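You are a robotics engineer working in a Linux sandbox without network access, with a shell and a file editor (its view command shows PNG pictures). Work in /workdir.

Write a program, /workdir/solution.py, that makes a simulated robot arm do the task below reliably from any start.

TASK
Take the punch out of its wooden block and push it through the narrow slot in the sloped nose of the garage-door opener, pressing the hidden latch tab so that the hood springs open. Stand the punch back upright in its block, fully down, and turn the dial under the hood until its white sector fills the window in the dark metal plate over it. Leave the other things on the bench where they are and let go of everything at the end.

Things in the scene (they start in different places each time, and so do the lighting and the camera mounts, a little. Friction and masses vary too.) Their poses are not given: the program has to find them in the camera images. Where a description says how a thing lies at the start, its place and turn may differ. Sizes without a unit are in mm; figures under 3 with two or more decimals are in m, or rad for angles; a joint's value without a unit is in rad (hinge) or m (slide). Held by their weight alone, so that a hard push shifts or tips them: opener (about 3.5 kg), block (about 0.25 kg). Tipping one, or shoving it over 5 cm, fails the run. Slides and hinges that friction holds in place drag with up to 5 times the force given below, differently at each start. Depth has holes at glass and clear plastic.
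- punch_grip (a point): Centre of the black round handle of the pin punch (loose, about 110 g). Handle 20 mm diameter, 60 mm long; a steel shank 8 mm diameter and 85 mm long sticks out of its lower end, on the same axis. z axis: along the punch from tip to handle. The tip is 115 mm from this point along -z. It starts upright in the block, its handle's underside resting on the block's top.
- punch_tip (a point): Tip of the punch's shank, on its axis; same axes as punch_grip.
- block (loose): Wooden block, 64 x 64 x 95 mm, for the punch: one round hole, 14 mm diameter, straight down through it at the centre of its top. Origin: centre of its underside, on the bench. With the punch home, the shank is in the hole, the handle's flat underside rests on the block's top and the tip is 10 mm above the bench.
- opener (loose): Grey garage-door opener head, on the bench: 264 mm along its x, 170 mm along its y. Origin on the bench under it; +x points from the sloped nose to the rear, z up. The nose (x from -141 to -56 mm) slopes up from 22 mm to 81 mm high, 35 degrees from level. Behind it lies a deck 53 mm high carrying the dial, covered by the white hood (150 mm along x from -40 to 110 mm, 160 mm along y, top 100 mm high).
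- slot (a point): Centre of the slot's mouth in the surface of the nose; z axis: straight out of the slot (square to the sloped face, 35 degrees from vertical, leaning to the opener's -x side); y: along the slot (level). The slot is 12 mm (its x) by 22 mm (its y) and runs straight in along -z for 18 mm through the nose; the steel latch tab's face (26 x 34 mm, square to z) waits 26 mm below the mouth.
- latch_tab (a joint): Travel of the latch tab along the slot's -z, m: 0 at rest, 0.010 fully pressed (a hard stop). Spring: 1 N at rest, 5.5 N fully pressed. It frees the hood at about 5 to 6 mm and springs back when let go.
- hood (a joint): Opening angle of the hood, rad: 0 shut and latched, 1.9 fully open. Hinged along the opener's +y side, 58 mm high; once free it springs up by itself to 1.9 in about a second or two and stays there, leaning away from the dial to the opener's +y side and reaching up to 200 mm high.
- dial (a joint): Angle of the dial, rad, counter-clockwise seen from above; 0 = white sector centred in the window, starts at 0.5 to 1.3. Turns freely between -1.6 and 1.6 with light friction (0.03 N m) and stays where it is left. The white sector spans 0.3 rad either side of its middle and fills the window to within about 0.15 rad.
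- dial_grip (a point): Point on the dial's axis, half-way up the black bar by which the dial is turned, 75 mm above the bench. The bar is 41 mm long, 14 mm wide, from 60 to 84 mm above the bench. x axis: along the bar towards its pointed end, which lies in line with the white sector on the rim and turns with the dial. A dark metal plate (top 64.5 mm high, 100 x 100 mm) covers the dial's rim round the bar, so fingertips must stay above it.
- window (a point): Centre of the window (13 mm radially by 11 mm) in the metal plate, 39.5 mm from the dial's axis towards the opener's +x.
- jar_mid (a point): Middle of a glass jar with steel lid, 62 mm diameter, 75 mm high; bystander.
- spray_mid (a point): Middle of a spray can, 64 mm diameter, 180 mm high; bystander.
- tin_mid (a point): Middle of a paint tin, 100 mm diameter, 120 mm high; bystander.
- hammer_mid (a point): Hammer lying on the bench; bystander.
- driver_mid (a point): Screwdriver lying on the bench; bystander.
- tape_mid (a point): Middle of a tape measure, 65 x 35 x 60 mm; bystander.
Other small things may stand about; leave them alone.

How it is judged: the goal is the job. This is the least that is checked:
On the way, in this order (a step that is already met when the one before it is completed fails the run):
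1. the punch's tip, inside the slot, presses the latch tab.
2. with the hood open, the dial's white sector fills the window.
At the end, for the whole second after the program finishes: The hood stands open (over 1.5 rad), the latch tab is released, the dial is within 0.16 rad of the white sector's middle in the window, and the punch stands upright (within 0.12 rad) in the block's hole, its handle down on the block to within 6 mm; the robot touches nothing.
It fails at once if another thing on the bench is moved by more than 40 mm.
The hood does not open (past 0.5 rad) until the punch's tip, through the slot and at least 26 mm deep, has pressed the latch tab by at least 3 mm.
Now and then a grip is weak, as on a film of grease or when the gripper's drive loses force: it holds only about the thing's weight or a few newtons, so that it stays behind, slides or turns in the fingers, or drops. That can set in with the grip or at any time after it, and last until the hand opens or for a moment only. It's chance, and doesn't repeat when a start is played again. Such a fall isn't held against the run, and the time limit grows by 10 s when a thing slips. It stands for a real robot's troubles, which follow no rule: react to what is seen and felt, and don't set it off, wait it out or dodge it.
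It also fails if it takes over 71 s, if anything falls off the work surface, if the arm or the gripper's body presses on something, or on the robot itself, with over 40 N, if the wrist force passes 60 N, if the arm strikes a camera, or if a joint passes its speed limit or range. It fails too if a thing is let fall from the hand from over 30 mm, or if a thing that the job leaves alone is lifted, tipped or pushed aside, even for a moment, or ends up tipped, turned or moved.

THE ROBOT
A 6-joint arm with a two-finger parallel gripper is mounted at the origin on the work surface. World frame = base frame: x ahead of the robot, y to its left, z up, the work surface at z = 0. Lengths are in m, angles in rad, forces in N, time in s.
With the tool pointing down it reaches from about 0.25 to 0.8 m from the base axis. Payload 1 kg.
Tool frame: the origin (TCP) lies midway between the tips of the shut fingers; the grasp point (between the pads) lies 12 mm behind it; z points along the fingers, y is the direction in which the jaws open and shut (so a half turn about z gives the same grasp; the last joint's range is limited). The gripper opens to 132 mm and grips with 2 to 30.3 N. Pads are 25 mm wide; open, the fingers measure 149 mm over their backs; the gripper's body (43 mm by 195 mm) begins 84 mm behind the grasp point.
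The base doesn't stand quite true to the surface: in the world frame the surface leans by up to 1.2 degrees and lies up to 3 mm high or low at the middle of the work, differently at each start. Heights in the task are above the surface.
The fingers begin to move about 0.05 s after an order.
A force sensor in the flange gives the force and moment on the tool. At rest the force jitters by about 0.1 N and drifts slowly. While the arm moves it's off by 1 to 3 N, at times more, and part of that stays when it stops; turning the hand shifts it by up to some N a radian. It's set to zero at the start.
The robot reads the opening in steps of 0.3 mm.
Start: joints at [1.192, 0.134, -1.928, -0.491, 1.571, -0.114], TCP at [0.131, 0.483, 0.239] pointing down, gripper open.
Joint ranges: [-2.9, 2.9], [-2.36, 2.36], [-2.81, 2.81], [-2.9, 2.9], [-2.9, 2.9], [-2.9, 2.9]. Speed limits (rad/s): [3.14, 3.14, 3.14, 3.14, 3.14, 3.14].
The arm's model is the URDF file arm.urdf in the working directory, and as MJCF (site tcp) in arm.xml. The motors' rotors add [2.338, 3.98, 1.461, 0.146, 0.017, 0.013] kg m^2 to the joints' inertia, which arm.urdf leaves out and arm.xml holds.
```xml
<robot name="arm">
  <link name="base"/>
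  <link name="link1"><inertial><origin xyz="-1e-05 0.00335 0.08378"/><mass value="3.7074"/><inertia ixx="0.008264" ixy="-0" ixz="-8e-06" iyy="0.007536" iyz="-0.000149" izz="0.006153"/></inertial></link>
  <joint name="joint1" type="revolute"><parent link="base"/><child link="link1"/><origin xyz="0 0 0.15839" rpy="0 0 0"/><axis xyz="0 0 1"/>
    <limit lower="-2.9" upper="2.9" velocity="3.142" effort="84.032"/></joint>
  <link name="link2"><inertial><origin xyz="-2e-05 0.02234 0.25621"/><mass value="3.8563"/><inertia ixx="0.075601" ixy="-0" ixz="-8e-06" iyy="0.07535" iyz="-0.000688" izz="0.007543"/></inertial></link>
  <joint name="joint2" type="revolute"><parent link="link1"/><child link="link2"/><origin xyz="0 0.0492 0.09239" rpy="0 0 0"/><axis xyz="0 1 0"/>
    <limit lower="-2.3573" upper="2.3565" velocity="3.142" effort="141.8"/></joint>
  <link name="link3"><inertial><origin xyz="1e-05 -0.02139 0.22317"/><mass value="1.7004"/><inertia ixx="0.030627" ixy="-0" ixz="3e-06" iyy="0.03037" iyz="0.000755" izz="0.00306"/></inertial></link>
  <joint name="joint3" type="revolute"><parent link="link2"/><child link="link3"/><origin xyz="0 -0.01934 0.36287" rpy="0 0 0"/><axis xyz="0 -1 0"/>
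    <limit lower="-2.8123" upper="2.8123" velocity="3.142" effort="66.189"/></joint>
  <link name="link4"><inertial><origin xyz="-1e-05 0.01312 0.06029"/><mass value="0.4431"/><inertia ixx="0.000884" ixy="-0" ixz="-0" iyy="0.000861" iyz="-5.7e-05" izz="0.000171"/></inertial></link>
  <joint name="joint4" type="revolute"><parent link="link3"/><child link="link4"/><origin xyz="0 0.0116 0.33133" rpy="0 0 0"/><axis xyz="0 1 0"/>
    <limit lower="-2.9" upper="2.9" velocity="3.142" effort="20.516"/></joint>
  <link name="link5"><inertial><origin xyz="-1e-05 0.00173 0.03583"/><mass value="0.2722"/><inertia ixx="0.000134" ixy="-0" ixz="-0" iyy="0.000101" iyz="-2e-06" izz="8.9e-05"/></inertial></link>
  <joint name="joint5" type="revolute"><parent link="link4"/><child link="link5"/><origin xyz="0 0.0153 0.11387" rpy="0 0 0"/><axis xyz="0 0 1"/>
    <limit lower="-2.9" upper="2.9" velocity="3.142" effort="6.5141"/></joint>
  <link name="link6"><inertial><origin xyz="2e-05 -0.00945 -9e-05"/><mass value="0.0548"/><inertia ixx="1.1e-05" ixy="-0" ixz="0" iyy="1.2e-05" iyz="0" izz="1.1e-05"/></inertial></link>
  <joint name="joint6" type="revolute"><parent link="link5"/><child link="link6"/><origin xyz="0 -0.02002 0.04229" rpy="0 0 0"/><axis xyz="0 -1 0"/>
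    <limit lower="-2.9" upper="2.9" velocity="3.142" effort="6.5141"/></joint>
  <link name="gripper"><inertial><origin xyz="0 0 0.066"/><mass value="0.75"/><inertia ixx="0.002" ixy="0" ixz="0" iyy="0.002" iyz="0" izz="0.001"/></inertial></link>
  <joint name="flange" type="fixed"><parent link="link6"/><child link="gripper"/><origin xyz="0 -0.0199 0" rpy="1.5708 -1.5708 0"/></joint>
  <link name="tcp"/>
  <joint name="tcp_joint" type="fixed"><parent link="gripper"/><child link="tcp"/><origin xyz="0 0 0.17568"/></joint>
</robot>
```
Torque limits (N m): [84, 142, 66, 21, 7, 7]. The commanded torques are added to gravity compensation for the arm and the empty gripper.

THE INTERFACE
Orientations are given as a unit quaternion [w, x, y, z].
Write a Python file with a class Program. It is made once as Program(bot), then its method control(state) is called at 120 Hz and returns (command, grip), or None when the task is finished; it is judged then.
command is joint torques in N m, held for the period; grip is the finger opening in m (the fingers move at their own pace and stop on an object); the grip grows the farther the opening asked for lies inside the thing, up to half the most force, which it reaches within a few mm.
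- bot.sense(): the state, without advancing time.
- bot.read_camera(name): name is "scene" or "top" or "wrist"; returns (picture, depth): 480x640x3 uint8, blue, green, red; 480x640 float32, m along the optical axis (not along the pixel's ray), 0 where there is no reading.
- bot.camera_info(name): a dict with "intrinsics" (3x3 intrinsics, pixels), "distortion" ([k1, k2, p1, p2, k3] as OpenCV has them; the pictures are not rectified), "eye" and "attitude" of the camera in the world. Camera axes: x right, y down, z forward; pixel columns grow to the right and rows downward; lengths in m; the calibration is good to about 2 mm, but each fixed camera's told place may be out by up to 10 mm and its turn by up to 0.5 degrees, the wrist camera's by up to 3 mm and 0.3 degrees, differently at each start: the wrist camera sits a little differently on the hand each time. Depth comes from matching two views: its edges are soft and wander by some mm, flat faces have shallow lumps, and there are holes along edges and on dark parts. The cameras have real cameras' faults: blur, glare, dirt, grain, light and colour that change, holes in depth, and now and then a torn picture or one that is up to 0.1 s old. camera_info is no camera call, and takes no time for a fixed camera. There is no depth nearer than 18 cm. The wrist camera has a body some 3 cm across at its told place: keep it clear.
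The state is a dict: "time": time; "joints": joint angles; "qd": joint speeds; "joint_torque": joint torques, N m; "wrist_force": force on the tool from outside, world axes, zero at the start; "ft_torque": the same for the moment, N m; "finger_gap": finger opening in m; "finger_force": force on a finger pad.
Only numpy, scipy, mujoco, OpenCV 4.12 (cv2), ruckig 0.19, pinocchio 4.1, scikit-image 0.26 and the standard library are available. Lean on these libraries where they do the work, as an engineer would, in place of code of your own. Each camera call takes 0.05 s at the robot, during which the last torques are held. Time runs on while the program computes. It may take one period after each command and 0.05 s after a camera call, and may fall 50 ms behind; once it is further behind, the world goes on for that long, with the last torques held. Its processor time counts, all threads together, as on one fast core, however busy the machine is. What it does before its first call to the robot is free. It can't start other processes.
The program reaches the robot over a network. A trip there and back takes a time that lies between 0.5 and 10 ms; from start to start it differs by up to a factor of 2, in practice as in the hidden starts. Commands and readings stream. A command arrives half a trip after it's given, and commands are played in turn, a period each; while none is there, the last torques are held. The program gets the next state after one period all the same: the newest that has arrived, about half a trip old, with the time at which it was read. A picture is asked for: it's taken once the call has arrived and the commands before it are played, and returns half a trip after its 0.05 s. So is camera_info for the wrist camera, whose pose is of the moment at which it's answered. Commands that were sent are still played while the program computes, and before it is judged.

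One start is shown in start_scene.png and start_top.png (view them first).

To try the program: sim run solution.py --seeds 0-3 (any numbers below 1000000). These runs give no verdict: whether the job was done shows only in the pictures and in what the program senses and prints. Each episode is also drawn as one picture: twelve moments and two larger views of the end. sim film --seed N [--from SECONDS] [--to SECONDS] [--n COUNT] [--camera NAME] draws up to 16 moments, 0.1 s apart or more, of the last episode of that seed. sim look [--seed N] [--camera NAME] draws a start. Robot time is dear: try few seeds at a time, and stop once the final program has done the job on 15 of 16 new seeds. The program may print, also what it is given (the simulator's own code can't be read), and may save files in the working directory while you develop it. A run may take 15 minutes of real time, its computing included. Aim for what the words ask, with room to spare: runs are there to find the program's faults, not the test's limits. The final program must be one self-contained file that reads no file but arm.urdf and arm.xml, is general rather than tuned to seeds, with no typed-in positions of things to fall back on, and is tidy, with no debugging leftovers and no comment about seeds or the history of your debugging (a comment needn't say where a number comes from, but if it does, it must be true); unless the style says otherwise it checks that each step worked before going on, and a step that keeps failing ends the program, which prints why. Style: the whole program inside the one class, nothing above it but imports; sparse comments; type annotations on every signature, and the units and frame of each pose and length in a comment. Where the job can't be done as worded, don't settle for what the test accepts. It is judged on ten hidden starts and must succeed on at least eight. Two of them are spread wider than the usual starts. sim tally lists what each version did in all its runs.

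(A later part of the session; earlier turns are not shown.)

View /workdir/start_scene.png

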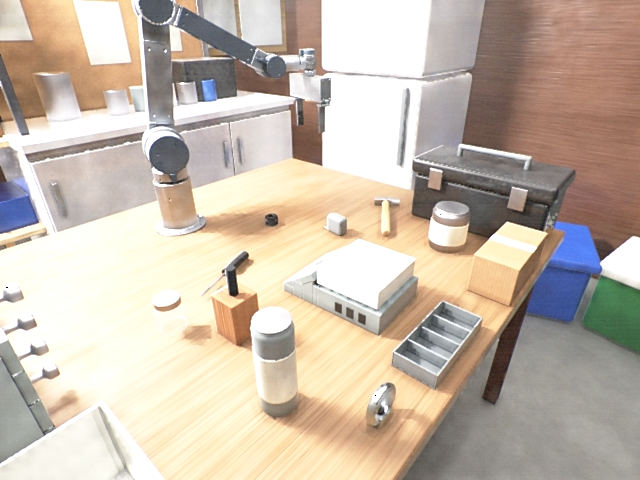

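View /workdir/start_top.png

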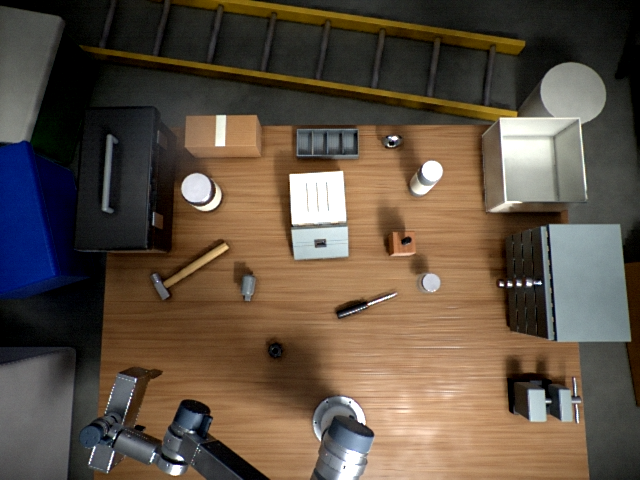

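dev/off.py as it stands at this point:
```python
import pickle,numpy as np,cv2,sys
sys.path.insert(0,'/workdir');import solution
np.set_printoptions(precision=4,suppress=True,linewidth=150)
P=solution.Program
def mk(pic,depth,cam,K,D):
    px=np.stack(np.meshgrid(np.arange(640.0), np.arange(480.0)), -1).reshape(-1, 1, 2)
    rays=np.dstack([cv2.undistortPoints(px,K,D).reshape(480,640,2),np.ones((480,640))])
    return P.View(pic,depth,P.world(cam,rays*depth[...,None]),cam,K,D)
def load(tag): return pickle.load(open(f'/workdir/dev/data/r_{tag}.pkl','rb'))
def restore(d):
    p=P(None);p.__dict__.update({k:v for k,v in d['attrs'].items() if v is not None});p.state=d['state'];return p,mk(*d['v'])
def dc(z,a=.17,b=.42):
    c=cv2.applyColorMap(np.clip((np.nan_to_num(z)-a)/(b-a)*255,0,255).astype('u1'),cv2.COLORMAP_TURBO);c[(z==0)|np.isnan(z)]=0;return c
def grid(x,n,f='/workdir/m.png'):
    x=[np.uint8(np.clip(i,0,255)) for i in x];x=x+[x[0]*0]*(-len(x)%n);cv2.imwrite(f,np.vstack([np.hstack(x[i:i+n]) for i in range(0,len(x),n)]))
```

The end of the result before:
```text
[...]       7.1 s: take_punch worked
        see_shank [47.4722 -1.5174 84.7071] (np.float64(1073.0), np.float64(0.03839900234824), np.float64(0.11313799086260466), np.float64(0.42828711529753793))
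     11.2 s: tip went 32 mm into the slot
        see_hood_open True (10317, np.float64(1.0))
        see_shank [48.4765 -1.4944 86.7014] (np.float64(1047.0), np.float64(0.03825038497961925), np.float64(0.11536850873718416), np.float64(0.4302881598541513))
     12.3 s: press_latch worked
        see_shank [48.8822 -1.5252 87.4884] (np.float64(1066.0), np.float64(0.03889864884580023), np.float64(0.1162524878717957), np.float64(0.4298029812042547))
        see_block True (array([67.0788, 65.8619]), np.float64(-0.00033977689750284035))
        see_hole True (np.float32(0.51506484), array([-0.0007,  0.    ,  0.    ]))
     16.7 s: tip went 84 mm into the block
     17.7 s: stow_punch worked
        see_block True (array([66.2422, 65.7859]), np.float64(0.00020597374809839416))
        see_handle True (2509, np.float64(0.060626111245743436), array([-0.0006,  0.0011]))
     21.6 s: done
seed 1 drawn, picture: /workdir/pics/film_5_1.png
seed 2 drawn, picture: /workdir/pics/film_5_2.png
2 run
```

```bash
cd /workdir; cat > dev/o2.py <<'E'
from off import *
ims=[]
for tag in (39066,36744):
    V,L=load(tag)
    for d in V[-2:]:
        p,v=restore(d)
        g,c,r=p.rectify(v,p.opener@p.pose(np.eye(3),[.035,0,.0645]),.06)
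        ims+=[v.picture,dc(v.depth,.17,.3),cv2.resize(c[::-1,::-1],(480,480)),cv2.resize(dc(r,-.02,.025)[::-1,::-1],(480,480))]
    e=np.array([p.fk(r[1:7])@[.048,0,.088,1]-p.fk(r[13:19])@[.048,0,.088,1] for r in L])[:,:3]*1e3
    print(L[-1,-6:],abs(e).max(0))
    if tag==36744:
      for r,x in zip(L[::5],e[::5]):
        T=p.fk(r[1:7]);tip=(T@[.048,0,.086,1])[:3]
        if 9.3<r[0]<11.8: print('%.2f'%r[0],(p.local(p.slot,tip)*1e3).round(1),x.round(1),(r[31:34]@p.slot[:3,:3]).round(1),r[37:39])
        if 14.8<r[0]<17: print('%.2f'%r[0],(p.local(p.hole,tip)*1e3).round(1),x.round(1),(r[31:34]).round(1),r[37:39])
grid(ims,4)
E
python dev/o2.py
```

View /workdir/m.png

View /workdir/pics/film_5_2.png

```text
[1.9277 6.2464 2.9773 0.755  0.299  0.2796] [2.7632 3.5755 1.1306]
[4.0499 7.9561 2.9949 0.7342 0.3542 0.3307] [1.336  2.363  1.2234]
9.33 [-0.1 -1.7 22.6] [ 0.  -0.1  0.2] [-1.9 -1.5  0.5] [ 0.0196 15.149 ]
9.38 [-0.  -1.7 18.8] [ 0.1 -0.2  0. ] [-2.2 -1.2  0.9] [ 0.0196 15.149 ]
9.42 [-0.  -1.7 14.8] [ 0.2 -0.2 -0.1] [-2.5 -1.7  0.4] [ 0.0196 15.1489]
9.46 [-0.1 -1.7 11.3] [ 0.1 -0.2 -0.2] [-1.5 -1.5  0.1] [ 0.0196 15.1489]
9.50 [-0.1 -1.7  8.6] [ 0.  -0.2 -0.2] [-2.5 -2.  -0.6] [ 0.0196 15.1491]
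9.54 [-0.1 -1.7  7.1] [ 0.  -0.2 -0.1] [-2.6 -2.2 -0.5] [ 0.0196 15.1489]
9.58 [-0.1 -1.7  6.6] [-0.  -0.2 -0. ] [-2.5 -1.9  0.2] [ 0.0196 15.1491]
9.62 [-0.  -1.7  6.6] [-0.  -0.2  0. ] [-2.5 -2.1  0.8] [ 0.0196 15.1489]
9.67 [-0.  -1.7  6.6] [-0.1 -0.2  0.1] [-2.3 -1.5  1. ] [ 0.0196 15.1488]
9.71 [-0.1 -1.7  6.2] [-0.2 -0.1  0.1] [-2.2 -2.   0.7] [ 0.0196 15.1488]
9.75 [-0.  -1.7  5.3] [-0.1 -0.2  0.1] [-2.2 -1.8  0.9] [ 0.0196 15.1489]
9.79 [ 0.  -1.7  3.8] [-0.  -0.2  0.1] [-2.6 -1.8  0.9] [ 0.0196 15.1489]
9.83 [ 0.1 -1.7  1.9] [ 0.  -0.2  0.1] [-2.5 -1.3  0.2] [ 0.0196 15.149 ]
9.88 [ 0.1 -1.7 -0.5] [ 0.1 -0.2  0.1] [-3.1 -1.5 -0.2] [ 0.0196 15.149 ]
9.92 [ 0.1 -1.7 -3.3] [ 0.1 -0.2  0. ] [-2.7 -2.3  0.1] [ 0.0196 15.1489]
9.96 [-0.  -1.7 -6.3] [ 0.  -0.2 -0.1] [-2.4 -2.2  0.1] [ 0.0196 15.149 ]
10.00 [-0.  -1.7 -9.4] [ 0.  -0.2 -0.1] [-2.3 -1.5  1.1] [ 0.0196 15.1488]
10.04 [ -0.   -1.7 -12.4] [ 0.  -0.2 -0. ] [-2.3 -0.9  0.9] [ 0.0196 15.149 ]
10.08 [  0.   -1.7 -15.3] [ 0.  -0.2 -0. ] [-2.4 -1.5 -0.2] [ 0.0196 15.1489]
10.12 [ -0.   -1.7 -17.8] [ 0.  -0.2 -0. ] [-2.1 -1.9 -0.5] [ 0.0196 15.1489]
10.17 [ -0.   -1.7 -19.9] [ 0.  -0.2 -0.1] [-2.2 -1.7 -0.2] [ 0.0196 15.1489]
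10.21 [ -0.1  -1.7 -21.5] [-0.  -0.2 -0.1] [-2.4 -1.8 -0.2] [ 0.0196 15.1489]
10.25 [ -0.   -1.7 -22.6] [-0.  -0.1 -0. ] [-2.4 -2.3 -0.3] [ 0.0196 15.1489]
10.29 [  0.   -1.6 -23.2] [ 0.  -0.1  0. ] [-2.6 -1.8  0.6] [ 0.0196 15.1489]
10.33 [  0.   -1.6 -23.3] [ 0.  -0.1  0.1] [-2.5 -1.6  0.9] [ 0.0196 15.1491]
10.38 [  0.   -1.6 -23.3] [ 0.  -0.1  0.1] [-2.5 -1.6  1.1] [ 0.0196 15.149 ]
10.42 [  0.1  -1.6 -23.3] [ 0.  -0.1  0.1] [-2.5 -1.6  1.1] [ 0.0196 15.1489]
10.46 [ -0.   -1.6 -23.4] [-0.  -0.1  0.1] [-2.3 -1.7  1.2] [ 0.0196 15.1489]
10.50 [ -0.1  -1.6 -23.5] [-0.1 -0.1  0. ] [-2.7 -1.7  1.3] [ 0.0196 15.1489]
10.54 [  0.   -1.6 -23.8] [-0.  -0.1  0.1] [-2.6 -1.7  1.4] [ 0.0196 15.1488]
10.58 [  0.1  -1.6 -24.3] [ 0.1 -0.1  0.1] [-2.4 -2.   1.3] [ 0.0196 15.1489]
10.62 [  0.1  -1.6 -24.9] [ 0.1 -0.1  0.1] [-2.5 -1.5  1.7] [ 0.0196 15.1488]
10.67 [  0.1  -1.6 -25.6] [ 0.1 -0.1  0.1] [-2.4 -1.3  2. ] [ 0.0196 15.1489]
10.71 [  0.1  -1.5 -26.4] [ 0.1 -0.   0.1] [-1.9 -0.9  2.3] [ 0.0196 15.1504]
10.75 [  0.1  -1.5 -27.3] [0.1 0.  0.1] [-2.3 -1.6  2.2] [ 0.0196 15.1508]
10.79 [  0.1  -1.5 -28.3] [0.1 0.  0.1] [-2.4 -2.   3.2] [ 0.0196 15.1506]
10.83 [  0.1  -1.5 -29.4] [0.1 0.  0.1] [-2.5 -2.6  3.8] [ 0.0196 15.1506]
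10.88 [  0.2  -1.5 -30.5] [0.2 0.  0.2] [-3.  -2.1  4.3] [ 0.0196 15.1503]
10.92 [  0.2  -1.5 -31.7] [0.2 0.  0.2] [-2.3 -2.2  4.7] [ 0.0196 15.1504]
10.96 [  0.2  -1.5 -32.8] [0.2 0.  0.2] [-2.  -2.2  4.9] [ 0.0196 15.1501]
11.00 [  0.4  -1.4 -33.8] [ 0.5 -0.1  0.1] [-2.  -1.9 20.4] [ 0.0196 15.1508]
11.04 [  0.7  -1.4 -33.7] [ 0.7 -0.1  0.3] [-2.3 -2.4 17.5] [ 0.0196 15.1516]
11.08 [  0.8  -1.4 -33.6] [ 0.8 -0.1  0.5] [-2.6 -2.4 15.6] [ 0.0196 15.1521]
11.12 [  0.9  -1.4 -33.6] [ 0.8 -0.1  0.5] [-2.8 -2.2 15.2] [ 0.0196 15.1522]
11.17 [  0.9  -1.4 -33.6] [ 0.8 -0.1  0.5] [-3.  -2.2 15. ] [ 0.0196 15.1522]
11.21 [  0.9  -1.4 -33.6] [ 0.8 -0.1  0.5] [-2.7 -2.3 14.8] [ 0.0196 15.1522]
11.25 [  0.9  -1.4 -33.6] [ 0.8 -0.1  0.6] [-3.1 -2.  14.3] [ 0.0196 15.1523]
11.29 [  1.   -1.4 -33.3] [ 0.8 -0.1  0.6] [-2.  -1.9  8. ] [ 0.0196 15.1518]
11.33 [  0.1  -1.4 -32.5] [0.2 0.1 0.1] [-2.7 -2.6  4.1] [ 0.0196 15.1512]
11.38 [ -0.4  -1.4 -30.8] [-0.2  0.2 -0.3] [-2.3 -2.9  3. ] [ 0.0196 15.1512]
11.42 [ -0.5  -1.4 -28. ] [-0.2  0.2 -0.3] [-1.5 -1.7  1.9] [ 0.0196 15.1515]
11.46 [ -0.4  -1.4 -24.1] [-0.2  0.2 -0.3] [-2.2 -1.4  0.4] [ 0.0196 15.1493]
11.50 [ -0.6  -1.4 -19.4] [-0.4  0.2 -0.4] [-2.6 -1.7 -1.1] [ 0.0196 15.1489]
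11.54 [ -0.8  -1.4 -13.9] [-0.5  0.3 -0.5] [-2.3 -2.1 -0.6] [ 0.0196 15.1489]
11.58 [-0.8 -1.4 -7.9] [-0.5  0.3 -0.5] [-2.7 -1.4 -2. ] [ 0.0196 15.149 ]
11.62 [-0.7 -1.4 -1.6] [-0.4  0.3 -0.3] [-2.  -0.9 -1.3] [ 0.0196 15.1489]
11.67 [-0.5 -1.4  4.5] [-0.4  0.3 -0.2] [-2.5 -1.6 -1.1] [ 0.0196 15.1489]
11.71 [-0.4 -1.4 10.2] [-0.3  0.2 -0.2] [-2.1 -1.3  0.2] [ 0.0196 15.1489]
11.75 [-0.4 -1.3 15.3] [-0.2  0.2 -0.1] [-1.5 -0.9  0.1] [ 0.0196 15.1489]
11.79 [-0.3 -1.3 19.6] [-0.2  0.2 -0.1] [-1.6 -1.4  0.8] [ 0.0196 15.149 ]
14.81 [-1.6  1.2  9.5] [ 0.1 -0.2  0. ] [-3.   1.6 -1.6] [ 0.0196 15.1493]
14.85 [-1.6  1.2  9.5] [ 0.1 -0.2  0.1] [-2.9  1.5 -1.4] [ 0.0196 15.1494]
14.89 [-1.6  1.2  9.5] [ 0.1 -0.2  0.3] [-3.   1.7 -0.8] [ 0.0196 15.149 ]
14.93 [-1.6  1.1  9. ] [ 0.1 -0.3  0.3] [-3.   1.5 -1.4] [ 0.0196 15.1488]
14.97 [-1.5  1.1  7.9] [ 0.1 -0.3  0.2] [-3.2  1.3 -0.7] [ 0.0196 15.1489]
15.02 [-1.6  1.1  6.4] [ 0.1 -0.3  0.1] [-3.4  1.2 -0.6] [ 0.0196 15.1488]
15.06 [-1.6  1.1  4.5] [ 0.1 -0.3 -0. ] [-3.1  1.7 -0.5] [ 0.0196 15.1488]
15.10 [-1.6  1.1  2.4] [ 0.1 -0.3 -0. ] [-3.9  2.2 -0.7] [ 0.0196 15.1484]
15.14 [-1.6  1.2  0.2] [ 0.1 -0.3 -0. ] [-2.9  1.4 -0.4] [ 0.0196 15.1492]
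15.18 [-1.6  1.2 -2.1] [ 0.1 -0.2 -0. ] [-3.4  1.8 -0.7] [ 0.0196 15.1488]
15.22 [-1.6  1.2 -4.4] [ 0.1 -0.2 -0. ] [-2.4  1.4 -0.9] [ 0.0196 15.1485]
15.27 [-1.6  1.2 -6.4] [ 0.1 -0.2 -0.1] [-2.9  1.  -1.5] [ 0.0196 15.1491]
15.31 [-1.6  1.2 -8. ] [ 0.1 -0.2 -0. ] [-2.5  1.7 -1. ] [ 0.0196 15.1491]
15.35 [-1.6  1.2 -9.2] [ 0.1 -0.3 -0. ] [-2.8  1.7 -1.1] [ 0.0196 15.1488]
15.39 [ -1.6   1.1 -10. ] [ 0.1 -0.3 -0. ] [-2.4  1.4 -0.6] [ 0.0196 15.1486]
15.43 [ -1.6   1.1 -10.4] [ 0.1 -0.3  0. ] [-2.3  1.5 -0.7] [ 0.0196 15.1484]
15.47 [ -1.6   1.1 -10.4] [ 0.1 -0.3  0.1] [-2.6  1.5 -0.2] [ 0.0196 15.1487]
15.52 [ -1.6   1.1 -10.4] [ 0.1 -0.3  0.1] [-2.5  1.5 -0.2] [ 0.0196 15.1488]
15.56 [ -1.5   1.1 -10.4] [ 0.1 -0.3  0.4] [-2.7  1.6  0.3] [ 0.0196 15.149 ]
15.60 [ -1.5   1.1 -11.3] [ 0.2 -0.3  0.4] [-3.   1.3  0. ] [ 0.0196 15.1485]
15.64 [ -1.4   1.2 -13.2] [ 0.2 -0.2  0.3] [-2.7  1.3  0.1] [ 0.0196 15.149 ]
15.68 [ -1.4   1.3 -16. ] [ 0.3 -0.1  0.2] [-2.1  1.4  0.1] [ 0.0196 15.1484]
15.72 [ -1.3   1.4 -19.7] [ 0.4 -0.   0.1] [-2.4  1.2 -0.2] [ 0.0196 15.1489]
15.77 [ -1.4   1.4 -24.3] [0.3 0.  0. ] [-2.4  2.8  0.4] [ 0.0196 15.1488]
15.81 [ -1.4   1.5 -29.7] [ 0.3  0.1 -0.1] [-2.8  2.2 -0.4] [ 0.0196 15.1491]
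15.85 [ -1.5   1.6 -35.5] [ 0.2  0.2 -0.1] [-2.9  1.9  0.2] [ 0.0196 15.149 ]
15.89 [ -1.6   1.6 -41.7] [ 0.1  0.2 -0.1] [-2.2  1.6 -0.3] [ 0.0196 15.1494]
15.93 [ -1.6   1.7 -47.9] [ 0.1  0.3 -0.1] [-2.1  1.5 -0.7] [ 0.0196 15.1493]
15.97 [ -1.6   1.7 -54. ] [ 0.1  0.3 -0.1] [-1.9  1.  -1.1] [ 0.0196 15.1491]
16.02 [ -1.6   1.7 -59.7] [ 0.   0.3 -0.1] [-2.5  0.5 -0.7] [ 0.0196 15.1491]
16.06 [ -1.7   1.6 -64.7] [ 0.   0.2 -0.1] [-2.7  1.6 -1.1] [ 0.0196 15.149 ]
16.10 [ -1.7   1.6 -68.9] [-0.   0.2 -0.1] [-3.1  2.  -1.4] [ 0.0196 15.1496]
16.14 [ -1.7   1.5 -72.2] [-0.   0.1 -0.1] [-3.3  1.4 -1.6] [ 0.0196 15.1485]
16.18 [ -1.7   1.5 -74.4] [-0.   0.1 -0.1] [-2.4  1.4 -1.3] [ 0.0196 15.1493]
16.23 [ -1.7   1.5 -75.7] [-0.   0.1 -0. ] [-2.4  0.7 -1.2] [ 0.0196 15.1487]
16.27 [ -1.7   1.5 -76.3] [-0.  0.  0.] [-2.1  0.8 -1.6] [ 0.0196 15.1491]
16.31 [ -1.7   1.4 -76.4] [0.  0.  0.1] [-2.3  1.  -0.9] [ 0.0196 15.1486]
16.35 [ -1.7   1.4 -76.4] [0.  0.  0.1] [-2.   1.  -1.1] [ 0.0196 15.1491]
16.39 [ -1.6   1.4 -76.3] [0.1 0.  0.3] [-2.2  0.7 -1. ] [ 0.0196 15.148 ]
16.43 [ -1.6   1.4 -76.5] [ 0.1 -0.   0.3] [-2.2  1.1 -1.1] [ 0.0196 15.1486]
16.48 [ -1.6   1.3 -77. ] [ 0.1 -0.1  0.3] [-1.9  0.8 -1.1] [ 0.0196 15.1488]
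16.52 [ -1.6   1.4 -77.7] [ 0.1 -0.   0.1] [-2.2  0.7 -1. ] [ 0.0196 15.1492]
16.56 [ -1.6   1.4 -78.6] [ 0.1 -0.   0.1] [-2.4  1.  -0.6] [ 0.0196 15.1488]
16.60 [ -1.7   1.4 -79.6] [ 0. -0.  0.] [-3.   1.3 -0.7] [ 0.0196 15.1488]
16.64 [ -1.7   1.4 -80.8] [ 0. -0. -0.] [-2.8  1.1 -1.1] [ 0.0196 15.1489]
16.68 [ -1.7   1.4 -81.9] [-0.  -0.  -0.1] [-3.   1.1 -1.5] [ 0.0196 15.1485]
16.73 [ -1.3   1.1 -82.1] [ 0.4 -0.3  0. ] [-3.4  1.3  3.5] [ 0.0196 15.1494]
16.77 [ -1.3   1.1 -82.1] [ 0.4 -0.3 -0. ] [-2.8  0.4  0.7] [0.0206 0.    ]
16.81 [ -1.4   1.2 -82.3] [ 0.3 -0.2 -0.2] [-2.6  0.8 -0. ] [0.0264 0.    ]
16.85 [ -1.4   1.2 -82.3] [ 0.3 -0.2 -0.2] [-2.7  0.9 -0.1] [0.0345 0.    ]
16.89 [ -1.4   1.1 -82.2] [ 0.3 -0.3 -0.1] [-2.9  0.6  0.6] [0.0431 0.    ]
16.93 [ -1.4   1.2 -82.3] [ 0.3 -0.2 -0.2] [-3.1  0.8  0.1] [0.047 0.   ]
16.98 [ -1.4   1.2 -82.2] [ 0.3 -0.2 -0.1] [-2.7  0.8  0.3] [0.0488 0.    ]
```

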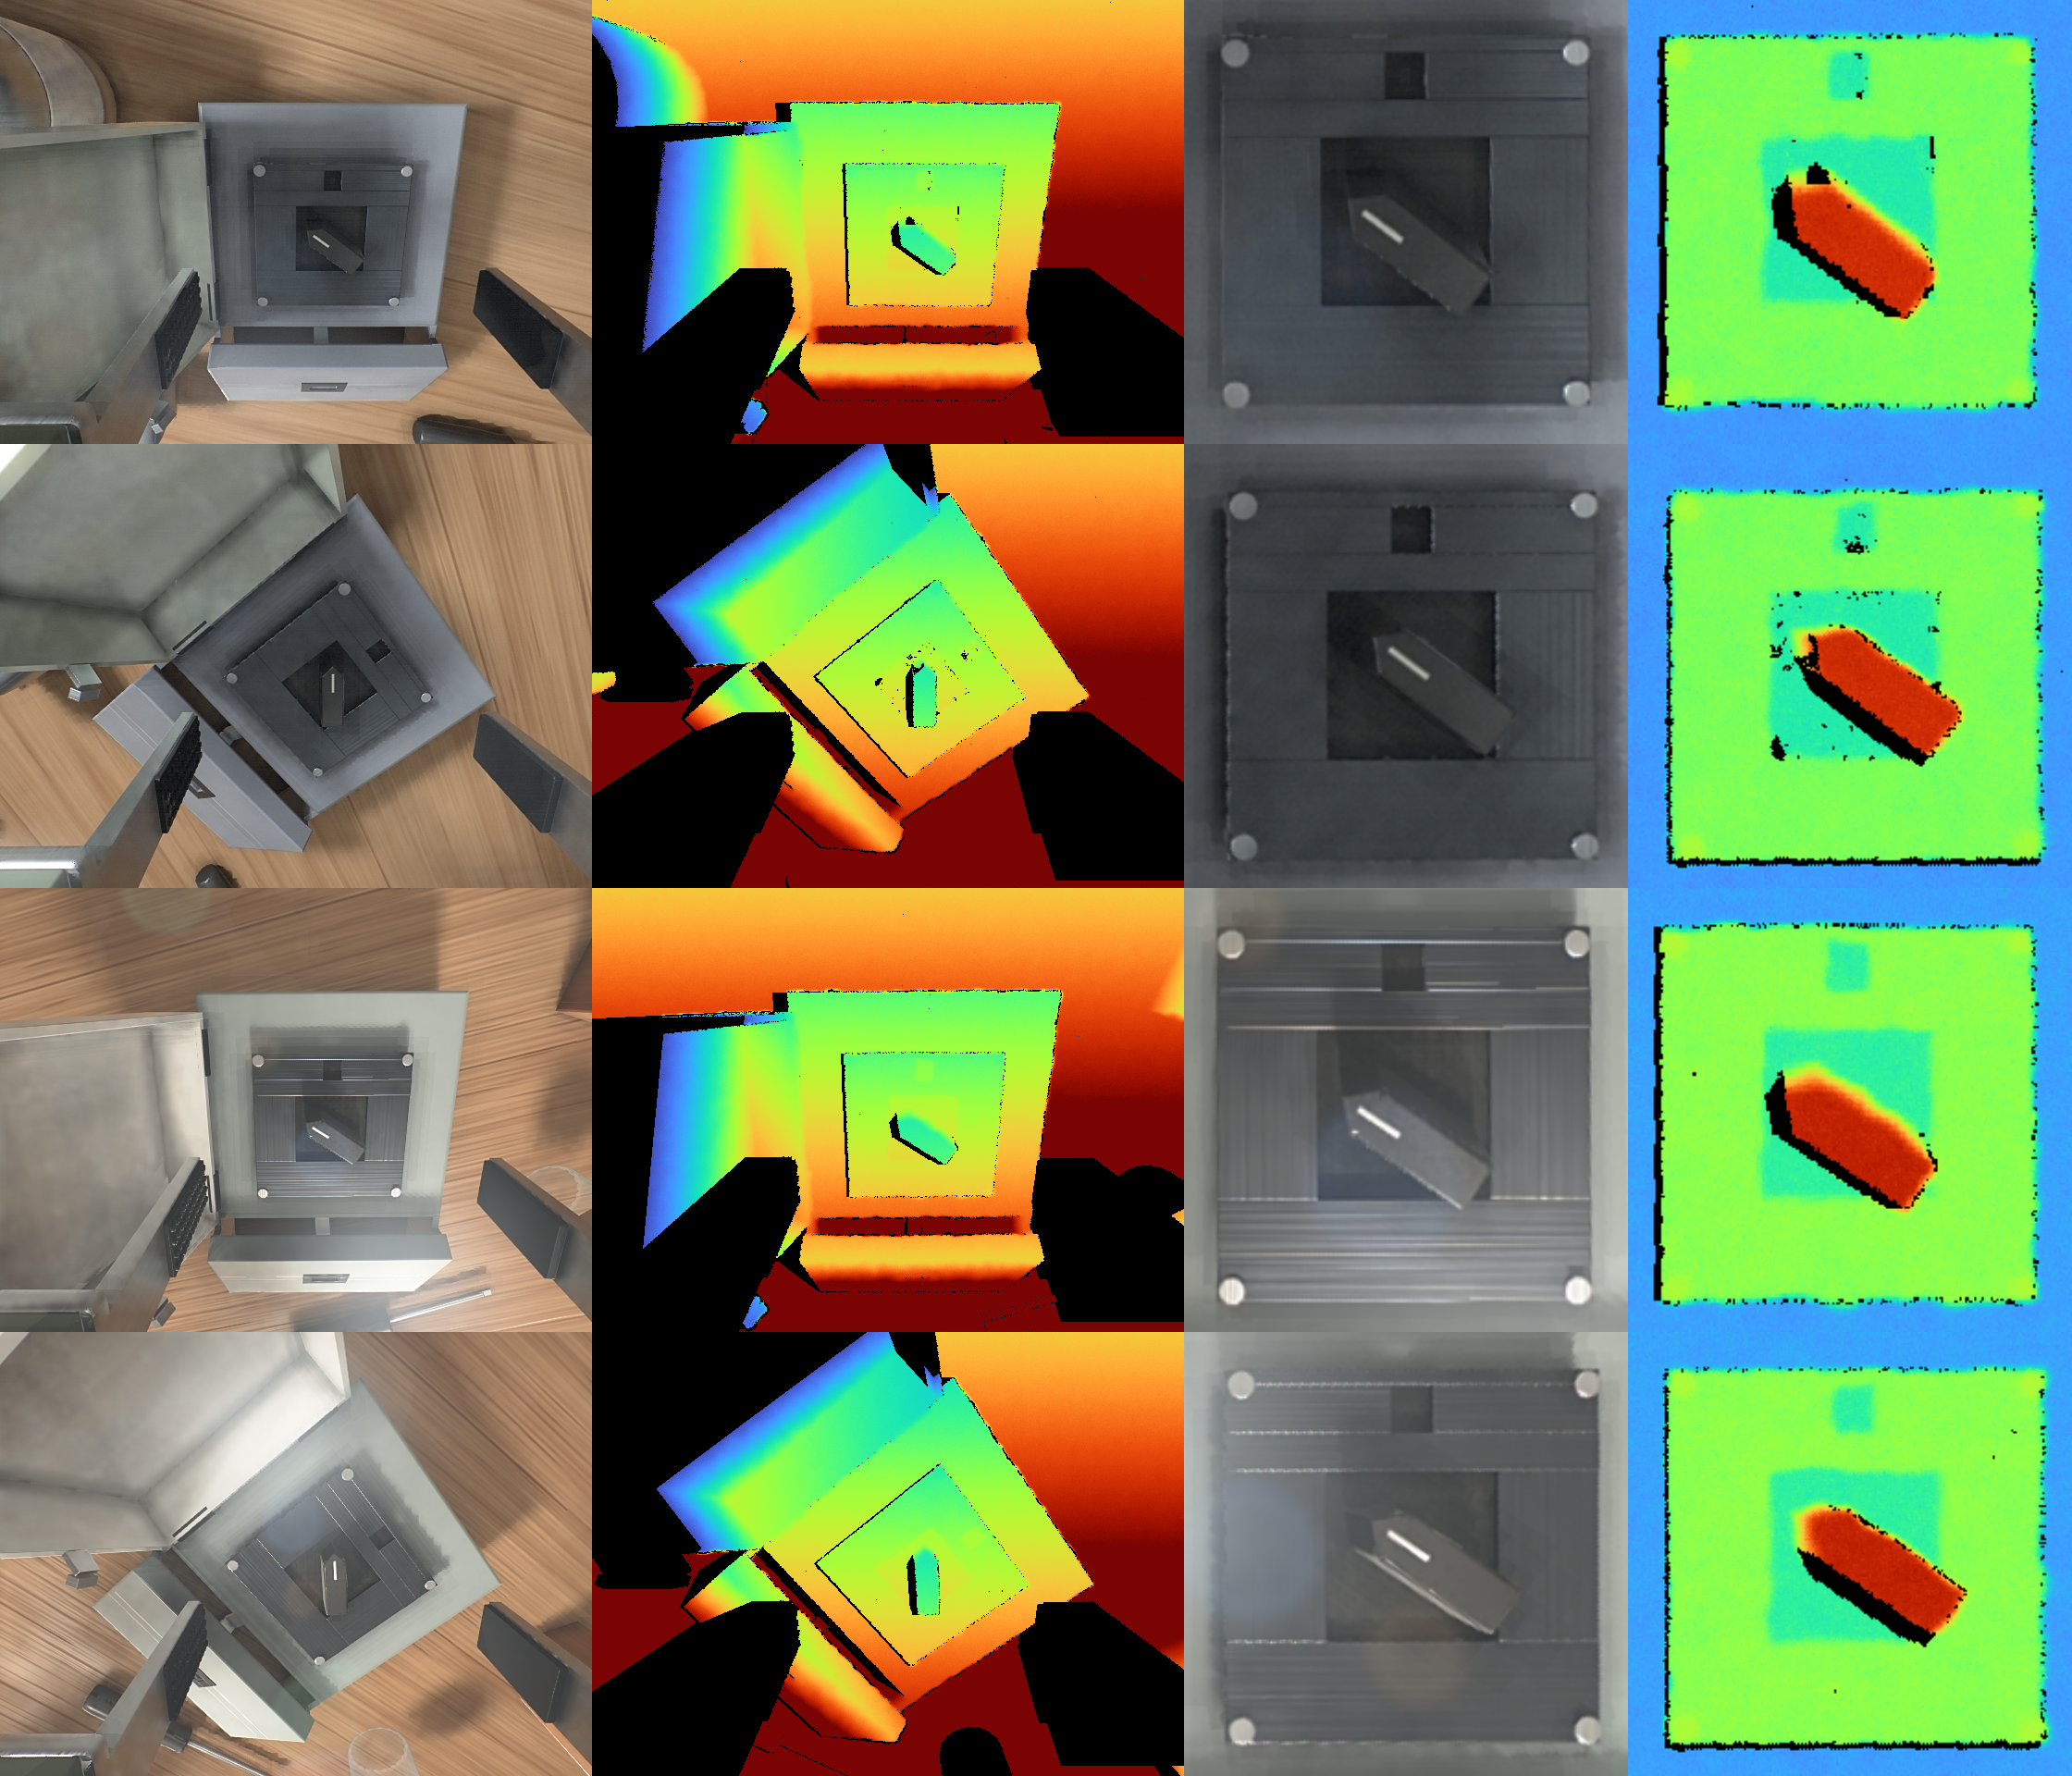

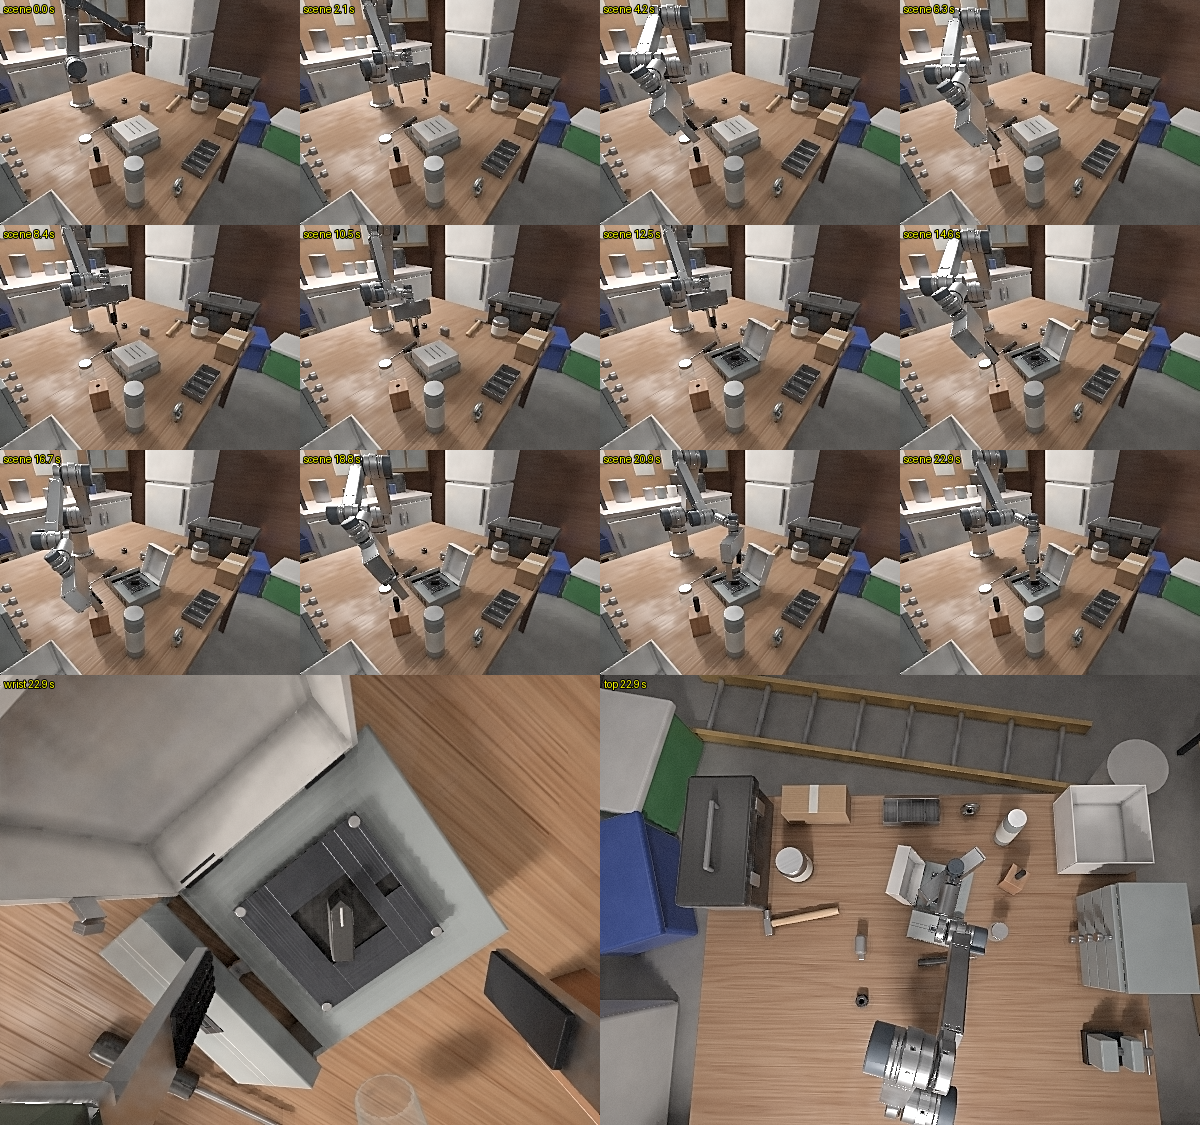

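```bash
cd /workdir; cat > dev/o3.py <<'E'
from off import *
for tag in (39066,36744):
    V,L=load(tag)
    Q=[]
    for d in V[-2:]:
        p,v=restore(d);q=p.local(p.opener,v.points[v.depth>0]);Q.append(q)
    q=np.concatenate(Q);q=q[(abs(q[:,0]-.03)<.12)&(abs(q[:,1]-.05)<.13)]
    for z in np.arange(.09,.22,.02):
        m=(q[:,2]>z)&(q[:,2]<z+.02)
        if m.sum()>10:print(round(z,2),np.percentile(q[m,0],[.1,99.9]),np.percentile(q[m,1],[.1,99.9]))
    print([ (d['who'],round(d['state']['time'],1)) for d in V])
    print(abs(L[:,7:13]).max(0))
E
python dev/o3.py
```

```text
0.09 [-0.0471  0.1475] [0.0901 0.1683]
0.11 [-0.0615  0.0879] [0.0942 0.1451]
0.13 [-0.0535  0.0244] [0.0912 0.1474]
[('survey', 0.2), ('survey', 0.4), ('locate_slot', 2.2), ('inspect_block', 3.8), ('check_grip', 6.3), ('check_grip', 7.9), ('press_latch', 11.1), ('check_grip', 12.6), ('inspect_block', 16.5), ('set_dial', 18.0), ('set_dial', 19.4)]
[2.4752 0.9726 2.3546 2.4533 1.0066 2.3983]
0.09 [-0.0443  0.1095] [0.091  0.1403]
0.11 [-0.0645  0.083 ] [0.0949 0.1466]
0.13 [-0.0549  0.0225] [0.0923 0.1491]
[('survey', 0.2), ('survey', 0.3), ('locate_slot', 2.6), ('inspect_block', 4.5), ('check_grip', 7.1), ('check_grip', 9.2), ('press_latch', 12.3), ('check_grip', 14.4), ('inspect_block', 18.4), ('set_dial', 20.3), ('set_dial', 21.6)]
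[2.4638 1.299  2.4054 1.592  0.7951 2.3551]
```

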